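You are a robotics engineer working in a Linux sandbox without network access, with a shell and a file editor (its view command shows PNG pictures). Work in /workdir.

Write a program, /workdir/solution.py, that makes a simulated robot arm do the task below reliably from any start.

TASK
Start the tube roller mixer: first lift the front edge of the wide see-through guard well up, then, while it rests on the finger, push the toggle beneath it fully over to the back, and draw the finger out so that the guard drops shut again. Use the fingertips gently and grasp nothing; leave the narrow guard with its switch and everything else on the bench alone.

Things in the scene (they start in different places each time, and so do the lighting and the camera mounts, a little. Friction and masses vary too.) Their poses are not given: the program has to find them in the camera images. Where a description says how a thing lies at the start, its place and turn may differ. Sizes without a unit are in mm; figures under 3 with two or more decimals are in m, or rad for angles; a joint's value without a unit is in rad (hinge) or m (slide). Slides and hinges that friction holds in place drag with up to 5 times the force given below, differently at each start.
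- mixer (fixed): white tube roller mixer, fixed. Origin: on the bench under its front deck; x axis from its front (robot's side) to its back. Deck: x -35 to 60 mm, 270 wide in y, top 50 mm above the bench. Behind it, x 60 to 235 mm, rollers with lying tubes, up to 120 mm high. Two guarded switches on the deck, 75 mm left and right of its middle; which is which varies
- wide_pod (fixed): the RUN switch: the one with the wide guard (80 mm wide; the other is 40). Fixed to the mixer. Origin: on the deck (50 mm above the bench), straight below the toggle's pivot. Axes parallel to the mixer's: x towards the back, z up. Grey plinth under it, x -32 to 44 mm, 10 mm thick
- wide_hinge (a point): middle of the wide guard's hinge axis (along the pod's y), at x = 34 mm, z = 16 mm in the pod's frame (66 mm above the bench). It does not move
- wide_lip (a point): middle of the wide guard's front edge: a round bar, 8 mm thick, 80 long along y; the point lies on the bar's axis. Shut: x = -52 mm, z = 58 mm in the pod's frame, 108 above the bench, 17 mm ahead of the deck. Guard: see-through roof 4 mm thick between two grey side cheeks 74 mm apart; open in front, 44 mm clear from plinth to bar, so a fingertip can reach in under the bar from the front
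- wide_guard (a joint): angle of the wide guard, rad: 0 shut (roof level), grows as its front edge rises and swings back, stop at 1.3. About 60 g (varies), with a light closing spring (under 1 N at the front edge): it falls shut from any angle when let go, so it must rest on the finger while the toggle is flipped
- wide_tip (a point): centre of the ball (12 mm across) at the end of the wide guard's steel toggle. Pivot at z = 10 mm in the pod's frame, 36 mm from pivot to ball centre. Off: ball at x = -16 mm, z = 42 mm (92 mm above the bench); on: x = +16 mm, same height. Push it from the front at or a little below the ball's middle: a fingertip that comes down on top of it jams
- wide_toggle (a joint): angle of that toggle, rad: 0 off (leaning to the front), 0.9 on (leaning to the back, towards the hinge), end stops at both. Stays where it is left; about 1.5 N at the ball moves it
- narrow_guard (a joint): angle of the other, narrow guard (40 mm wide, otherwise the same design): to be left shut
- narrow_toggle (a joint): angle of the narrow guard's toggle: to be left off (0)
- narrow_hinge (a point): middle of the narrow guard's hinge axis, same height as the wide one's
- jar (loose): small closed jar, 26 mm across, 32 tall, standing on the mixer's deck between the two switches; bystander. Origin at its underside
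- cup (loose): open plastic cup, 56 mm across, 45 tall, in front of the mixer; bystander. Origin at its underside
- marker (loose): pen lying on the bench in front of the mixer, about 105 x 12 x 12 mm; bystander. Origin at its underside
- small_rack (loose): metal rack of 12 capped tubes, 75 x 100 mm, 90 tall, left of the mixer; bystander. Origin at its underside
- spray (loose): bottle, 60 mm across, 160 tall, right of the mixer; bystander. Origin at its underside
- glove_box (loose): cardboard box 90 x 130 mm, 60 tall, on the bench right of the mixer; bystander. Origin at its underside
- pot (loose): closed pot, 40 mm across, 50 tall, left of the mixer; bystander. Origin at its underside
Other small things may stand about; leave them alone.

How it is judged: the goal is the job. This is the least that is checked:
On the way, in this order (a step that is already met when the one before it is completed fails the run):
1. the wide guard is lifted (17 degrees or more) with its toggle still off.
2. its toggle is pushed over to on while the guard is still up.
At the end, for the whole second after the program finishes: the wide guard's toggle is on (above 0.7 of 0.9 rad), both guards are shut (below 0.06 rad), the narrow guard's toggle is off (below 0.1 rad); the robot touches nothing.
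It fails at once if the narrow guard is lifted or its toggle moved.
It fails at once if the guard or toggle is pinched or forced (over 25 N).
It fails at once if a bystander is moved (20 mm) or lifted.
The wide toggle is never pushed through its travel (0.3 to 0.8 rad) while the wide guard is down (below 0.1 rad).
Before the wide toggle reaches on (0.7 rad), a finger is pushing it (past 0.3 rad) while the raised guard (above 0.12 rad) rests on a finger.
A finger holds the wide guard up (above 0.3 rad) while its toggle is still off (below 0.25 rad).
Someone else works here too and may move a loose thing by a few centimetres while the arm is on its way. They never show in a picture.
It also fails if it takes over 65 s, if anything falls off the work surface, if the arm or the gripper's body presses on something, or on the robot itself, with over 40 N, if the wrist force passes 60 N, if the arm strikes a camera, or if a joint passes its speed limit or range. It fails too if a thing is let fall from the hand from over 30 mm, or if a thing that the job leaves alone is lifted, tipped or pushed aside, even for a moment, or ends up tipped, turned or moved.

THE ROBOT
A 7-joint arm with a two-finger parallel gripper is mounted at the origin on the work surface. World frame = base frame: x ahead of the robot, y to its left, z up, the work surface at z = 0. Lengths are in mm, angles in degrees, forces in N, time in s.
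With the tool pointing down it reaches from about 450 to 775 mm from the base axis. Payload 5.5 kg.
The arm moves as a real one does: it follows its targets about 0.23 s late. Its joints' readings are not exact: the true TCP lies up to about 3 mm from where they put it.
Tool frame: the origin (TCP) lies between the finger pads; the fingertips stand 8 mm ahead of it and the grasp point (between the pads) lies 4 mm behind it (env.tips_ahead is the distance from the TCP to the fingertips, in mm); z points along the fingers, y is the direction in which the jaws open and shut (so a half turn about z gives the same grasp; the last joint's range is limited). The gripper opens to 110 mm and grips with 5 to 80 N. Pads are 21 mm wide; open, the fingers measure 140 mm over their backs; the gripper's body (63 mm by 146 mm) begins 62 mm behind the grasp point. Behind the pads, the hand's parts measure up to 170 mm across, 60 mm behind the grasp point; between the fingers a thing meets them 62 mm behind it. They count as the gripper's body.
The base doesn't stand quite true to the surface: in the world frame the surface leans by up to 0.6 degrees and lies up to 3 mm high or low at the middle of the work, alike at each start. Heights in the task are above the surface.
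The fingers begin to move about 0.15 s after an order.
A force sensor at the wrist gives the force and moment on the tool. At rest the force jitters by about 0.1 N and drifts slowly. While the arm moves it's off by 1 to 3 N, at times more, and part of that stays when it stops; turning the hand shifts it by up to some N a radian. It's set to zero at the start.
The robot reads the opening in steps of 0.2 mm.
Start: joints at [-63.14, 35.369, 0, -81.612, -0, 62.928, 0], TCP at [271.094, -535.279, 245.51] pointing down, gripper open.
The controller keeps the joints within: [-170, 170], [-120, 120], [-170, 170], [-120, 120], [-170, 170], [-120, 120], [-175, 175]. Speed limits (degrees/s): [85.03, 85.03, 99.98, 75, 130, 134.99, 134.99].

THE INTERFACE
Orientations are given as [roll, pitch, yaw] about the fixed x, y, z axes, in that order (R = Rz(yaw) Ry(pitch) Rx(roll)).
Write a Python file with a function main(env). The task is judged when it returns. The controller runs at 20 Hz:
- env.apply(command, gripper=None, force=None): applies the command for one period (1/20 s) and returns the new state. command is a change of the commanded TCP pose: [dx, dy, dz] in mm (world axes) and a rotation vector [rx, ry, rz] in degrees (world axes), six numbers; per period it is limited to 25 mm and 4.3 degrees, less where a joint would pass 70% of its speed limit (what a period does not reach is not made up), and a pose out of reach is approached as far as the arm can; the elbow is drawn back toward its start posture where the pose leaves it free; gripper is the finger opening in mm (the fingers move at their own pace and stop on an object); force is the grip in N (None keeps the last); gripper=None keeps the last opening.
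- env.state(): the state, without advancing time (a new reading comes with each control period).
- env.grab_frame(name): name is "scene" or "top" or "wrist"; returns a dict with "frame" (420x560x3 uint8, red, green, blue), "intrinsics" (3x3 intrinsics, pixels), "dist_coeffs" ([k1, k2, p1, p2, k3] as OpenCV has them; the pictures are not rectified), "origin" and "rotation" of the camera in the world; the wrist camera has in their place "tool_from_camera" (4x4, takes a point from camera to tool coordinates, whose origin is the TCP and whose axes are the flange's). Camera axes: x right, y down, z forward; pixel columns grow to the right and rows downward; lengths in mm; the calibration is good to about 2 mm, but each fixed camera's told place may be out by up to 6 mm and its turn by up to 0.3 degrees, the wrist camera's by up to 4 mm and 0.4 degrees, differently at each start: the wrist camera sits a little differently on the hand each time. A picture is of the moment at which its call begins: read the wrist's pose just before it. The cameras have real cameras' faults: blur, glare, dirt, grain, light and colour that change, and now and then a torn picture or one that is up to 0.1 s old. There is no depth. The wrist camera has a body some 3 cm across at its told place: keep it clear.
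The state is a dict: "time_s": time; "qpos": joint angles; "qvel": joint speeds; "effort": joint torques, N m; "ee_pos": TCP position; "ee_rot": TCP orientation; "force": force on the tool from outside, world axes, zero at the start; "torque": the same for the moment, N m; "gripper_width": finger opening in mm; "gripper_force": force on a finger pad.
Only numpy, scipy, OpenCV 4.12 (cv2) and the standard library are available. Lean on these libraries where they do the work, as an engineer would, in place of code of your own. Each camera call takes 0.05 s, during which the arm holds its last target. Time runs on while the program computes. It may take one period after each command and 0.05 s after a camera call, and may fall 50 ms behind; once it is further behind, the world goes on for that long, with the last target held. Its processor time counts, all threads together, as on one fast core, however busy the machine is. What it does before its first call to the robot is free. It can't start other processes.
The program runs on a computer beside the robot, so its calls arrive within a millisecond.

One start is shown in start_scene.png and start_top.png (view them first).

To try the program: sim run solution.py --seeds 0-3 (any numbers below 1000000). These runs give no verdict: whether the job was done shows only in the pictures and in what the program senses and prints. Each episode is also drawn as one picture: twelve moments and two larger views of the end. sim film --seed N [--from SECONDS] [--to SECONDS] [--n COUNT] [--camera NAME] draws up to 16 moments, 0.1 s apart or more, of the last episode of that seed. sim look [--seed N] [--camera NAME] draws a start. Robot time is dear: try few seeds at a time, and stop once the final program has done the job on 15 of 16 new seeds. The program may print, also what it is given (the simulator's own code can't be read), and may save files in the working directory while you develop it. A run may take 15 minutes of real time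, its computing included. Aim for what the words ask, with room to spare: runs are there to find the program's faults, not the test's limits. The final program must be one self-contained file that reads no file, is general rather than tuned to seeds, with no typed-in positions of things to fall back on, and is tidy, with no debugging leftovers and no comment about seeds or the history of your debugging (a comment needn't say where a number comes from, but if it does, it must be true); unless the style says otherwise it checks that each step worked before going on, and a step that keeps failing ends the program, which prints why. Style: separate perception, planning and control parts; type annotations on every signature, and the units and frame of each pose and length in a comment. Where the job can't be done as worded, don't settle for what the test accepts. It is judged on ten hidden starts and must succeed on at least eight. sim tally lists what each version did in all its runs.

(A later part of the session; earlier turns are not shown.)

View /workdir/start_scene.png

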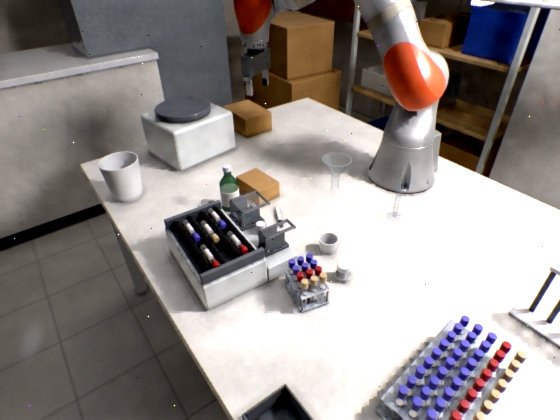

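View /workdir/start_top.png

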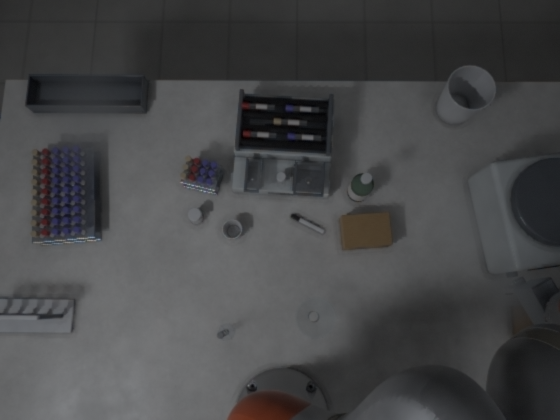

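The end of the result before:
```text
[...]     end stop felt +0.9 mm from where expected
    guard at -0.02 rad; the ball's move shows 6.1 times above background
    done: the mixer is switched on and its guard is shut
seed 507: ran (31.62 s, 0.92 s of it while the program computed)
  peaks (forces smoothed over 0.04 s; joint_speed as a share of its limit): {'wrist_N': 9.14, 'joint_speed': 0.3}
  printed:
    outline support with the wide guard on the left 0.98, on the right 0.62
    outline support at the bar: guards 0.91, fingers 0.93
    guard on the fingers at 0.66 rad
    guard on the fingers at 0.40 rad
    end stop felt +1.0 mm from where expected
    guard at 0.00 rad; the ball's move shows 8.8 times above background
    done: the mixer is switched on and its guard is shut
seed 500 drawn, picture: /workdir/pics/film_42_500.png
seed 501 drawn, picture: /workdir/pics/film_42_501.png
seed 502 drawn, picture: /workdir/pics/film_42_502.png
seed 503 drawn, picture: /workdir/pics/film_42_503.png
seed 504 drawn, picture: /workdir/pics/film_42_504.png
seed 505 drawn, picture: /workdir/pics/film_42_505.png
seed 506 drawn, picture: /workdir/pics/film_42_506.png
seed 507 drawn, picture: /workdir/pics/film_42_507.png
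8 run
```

```bash
cd /workdir; sim run solution.py --seeds 508-515 | cut -c1-130 | grep -v drawn
cat solution.py > dev/fault.py; cat >> dev/fault.py <<'E'

MIN_TOGGLE_CHANGE=1e9
E
sim run dev/fault.py --seeds 11 | cut -c1-130; sim tally
python3 - <<'E'
import cv2,glob,numpy as np
I=[cv2.imread(glob.glob(f'pics/film_*_{s}.png')[0]) for s in range(500,516)]
W=[cv2.resize(i[675:,:600],(480,360),interpolation=cv2.INTER_AREA) for i in I]
cv2.imwrite('pics/z.png',np.vstack([np.hstack(W[i:i+4]) for i in range(0,16,4)]))
E
```

View /workdir/pics/z.png

```text
seed 508: ran (32.3 s, 0.95 s of it while the program computed)
  peaks (forces smoothed over 0.04 s; joint_speed as a share of its limit): {'wrist_N': 8.62, 'joint_speed': 0.39}
  printed:
    outline support with the wide guard on the left 0.67, on the right 0.97
    outline support at the bar: guards 0.84, fingers 0.98
    guard on the fingers at 0.66 rad
    guard on the fingers at 0.39 rad
    end stop felt +0.8 mm from where expected
    guard at -0.03 rad; the ball's move shows 17.4 times above background
    done: the mixer is switched on and its guard is shut
seed 509: ran (32.52 s, 0.78 s of it while the program computed)
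  peaks (forces smoothed over 0.04 s; joint_speed as a share of its limit): {'wrist_N': 10.35, 'joint_speed': 0.44}
  printed:
    outline support with the wide guard on the left 0.97, on the right 0.61
    outline support at the bar: guards 0.96, fingers 0.93
    guard on the fingers at 0.66 rad
    guard on the fingers at 0.41 rad
    end stop felt +1.1 mm from where expected
    guard at 0.01 rad; the ball's move shows 14.0 times above background
    done: the mixer is switched on and its guard is shut
seed 510: ran (32.72 s, 1.02 s of it while the program computed)
  peaks (forces smoothed over 0.04 s; joint_speed as a share of its limit): {'wrist_N': 12.63, 'joint_speed': 0.42}
  printed:
    outline support with the wide guard on the left 0.68, on the right 0.99
    outline support at the bar: guards 0.89, fingers 0.78
    guard on the fingers at 0.65 rad
    guard on the fingers at 0.39 rad
    end stop felt +1.0 mm from where expected
    guard at 0.00 rad; the ball's move shows 23.9 times above background
    done: the mixer is switched on and its guard is shut
seed 511: ran (32.38 s, 0.88 s of it while the program computed)
  peaks (forces smoothed over 0.04 s; joint_speed as a share of its limit): {'wrist_N': 7.13, 'joint_speed': 0.38}
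  printed:
    outline support with the wide guard on the left 0.57, on the right 0.95
    outline support at the bar: guards 0.87, fingers 0.95
    guard on the fingers at 0.66 rad
    guard on the fingers at 0.40 rad
    end stop felt +0.7 mm from where expected
    guard at 0.01 rad; the ball's move shows 22.8 times above background
    done: the mixer is switched on and its guard is shut
seed 512: ran (32.57 s, 0.88 s of it while the program computed)
  peaks (forces smoothed over 0.04 s; joint_speed as a share of its limit): {'wrist_N': 6.48, 'joint_speed': 0.39}
  printed:
    outline support with the wide guard on the left 0.92, on the right 0.62
    outline support at the bar: guards 0.94, fingers 0.94
    guard on the fingers at 0.66 rad
    guard on the fingers at 0.41 rad
    end stop felt +1.0 mm from where expected
    guard at 0.01 rad; the ball's move shows 19.5 times above background
    done: the mixer is switched on and its guard is shut
seed 513: ran (33.12 s, 0.92 s of it while the program computed)
  peaks (forces smoothed over 0.04 s; joint_speed as a share of its limit): {'wrist_N': 10.41, 'joint_speed': 0.46}
  printed:
    outline support with the wide guard on the left 0.57, on the right 0.95
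    outline support at the bar: guards 0.93, fingers 0.95
    guard on the fingers at 0.66 rad
    guard on the fingers at 0.39 rad
    end stop felt +0.9 mm from where expected
    guard at 0.00 rad; the ball's move shows 13.0 times above background
    done: the mixer is switched on and its guard is shut
seed 514: ran (33.03 s, 1.03 s of it while the program computed)
  peaks (forces smoothed over 0.04 s; joint_speed as a share of its limit): {'wrist_N': 13.52, 'joint_speed': 0.41}
  printed:
    outline support with the wide guard on the left 0.45, on the right 0.98
    outline support at the bar: guards 0.94, fingers 0.83
    guard on the fingers at 0.65 rad
    guard on the fingers at 0.38 rad
    end stop felt +1.1 mm from where expected
    guard at 0.02 rad; the ball's move shows 22.7 times above background
    done: the mixer is switched on and its guard is shut
seed 515: ran (32.71 s, 0.96 s of it while the program computed)
  peaks (forces smoothed over 0.04 s; joint_speed as a share of its limit): {'wrist_N': 7.85, 'joint_speed': 0.43}
  printed:
    outline support with the wide guard on the left 0.74, on the right 0.62
    outline support at the bar: guards 0.74, fingers 0.85
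    guard on the fingers at 0.65 rad
    guard on the fingers at 0.38 rad
    end stop felt +1.1 mm from where expected
    guard at -0.02 rad; the ball's move shows 19.3 times above background
    done: the mixer is switched on and its guard is shut
8 run
seed 11: ran (52.59 s, 1.59 s of it while the program computed)
  peaks (forces smoothed over 0.04 s; joint_speed as a share of its limit): {'wrist_N': 8.14, 'joint_speed': 0.24}
  printed:
    outline support with the wide guard on the left 1.00, on the right 0.58
    outline support at the bar: guards 0.94, fingers 0.87
    guard on the fingers at 0.66 rad
    guard on the fingers at 0.42 rad
    end stop felt +0.9 mm from where expected
    guard at 0.00 rad; the ball's move shows 26.3 times above background
    trying again: the toggle is not seen to be on
    outline support at the bar: guards 0.92, fingers 0.88
    guard on the fingers at 0.66 rad
    guard on the fingers at 0.42 rad
    end stop felt +0.8 mm from where expected
    guard at 0.00 rad; the ball's move shows 23.2 times above background
    stopped: the toggle is not seen to be on
seed 11 drawn, picture: /workdir/pics/film_51_11.png
1 run
version 1, dev/grab.py: 2 runs, on seeds 0-1; peak wrist force 0 N, highest fall 0 mm, largest shift of a thing to be left alone 0 mm
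version 2, dev/explore.py: 2 runs, on seeds 3,5; peak wrist force 1 N, highest fall 0 mm, largest shift of a thing to be left alone 0 mm
version 3, dev/grab.py: 18 runs, on seeds 10-27; peak wrist force 0 N, highest fall 0 mm, largest shift of a thing to be left alone 0 mm
version 4, dev/explore.py: 3 runs, on seeds 10-12; peak wrist force 1 N, highest fall 0 mm, largest shift of a thing to be left alone 0 mm
version 5, dev/t.py: 1 runs, on seeds 10; peak wrist force 13 N, highest fall 0 mm, largest shift of a thing to be left alone 0 mm
version 6, dev/t.py: 2 runs, on seeds 11-12; peak wrist force 11 N, highest fall 0 mm, largest shift of a thing to be left alone 0 mm
version 7, dev/t.py: 6 runs, on seeds 13-18; peak wrist force 12 N, highest fall 0 mm, largest shift of a thing to be left alone 0 mm
version 8, solution.py as it stands: 16 runs, on seeds 500-515; peak wrist force 14 N, highest fall 0 mm, largest shift of a thing to be left alone 0 mm
version 9, dev/fault.py: 1 runs, on seeds 11; peak wrist force 8 N, highest fall 0 mm, largest shift of a thing to be left alone 0 mm
```

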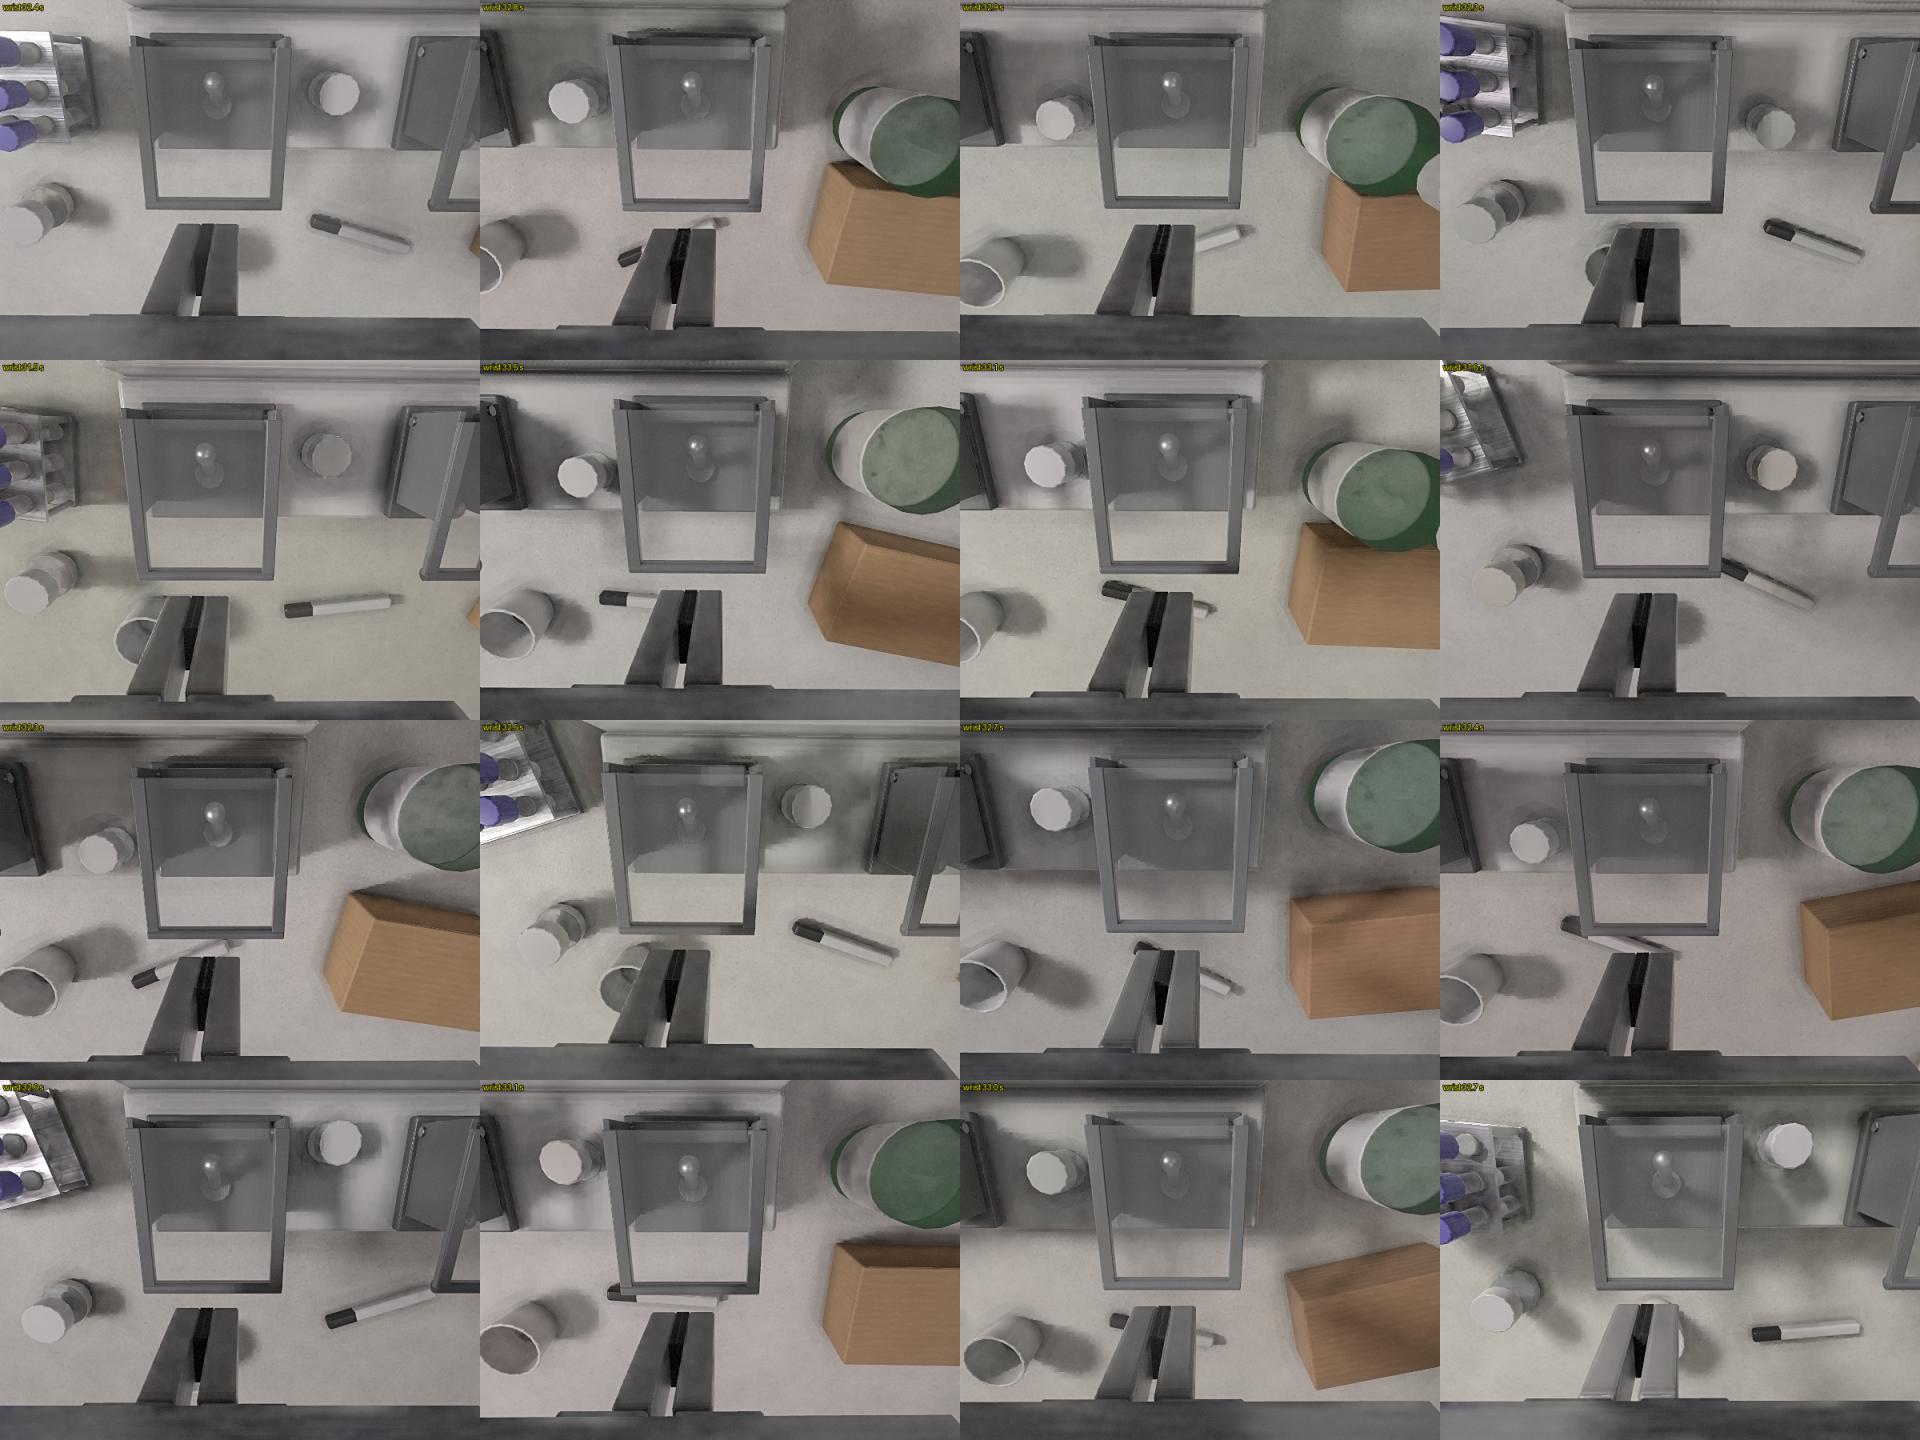

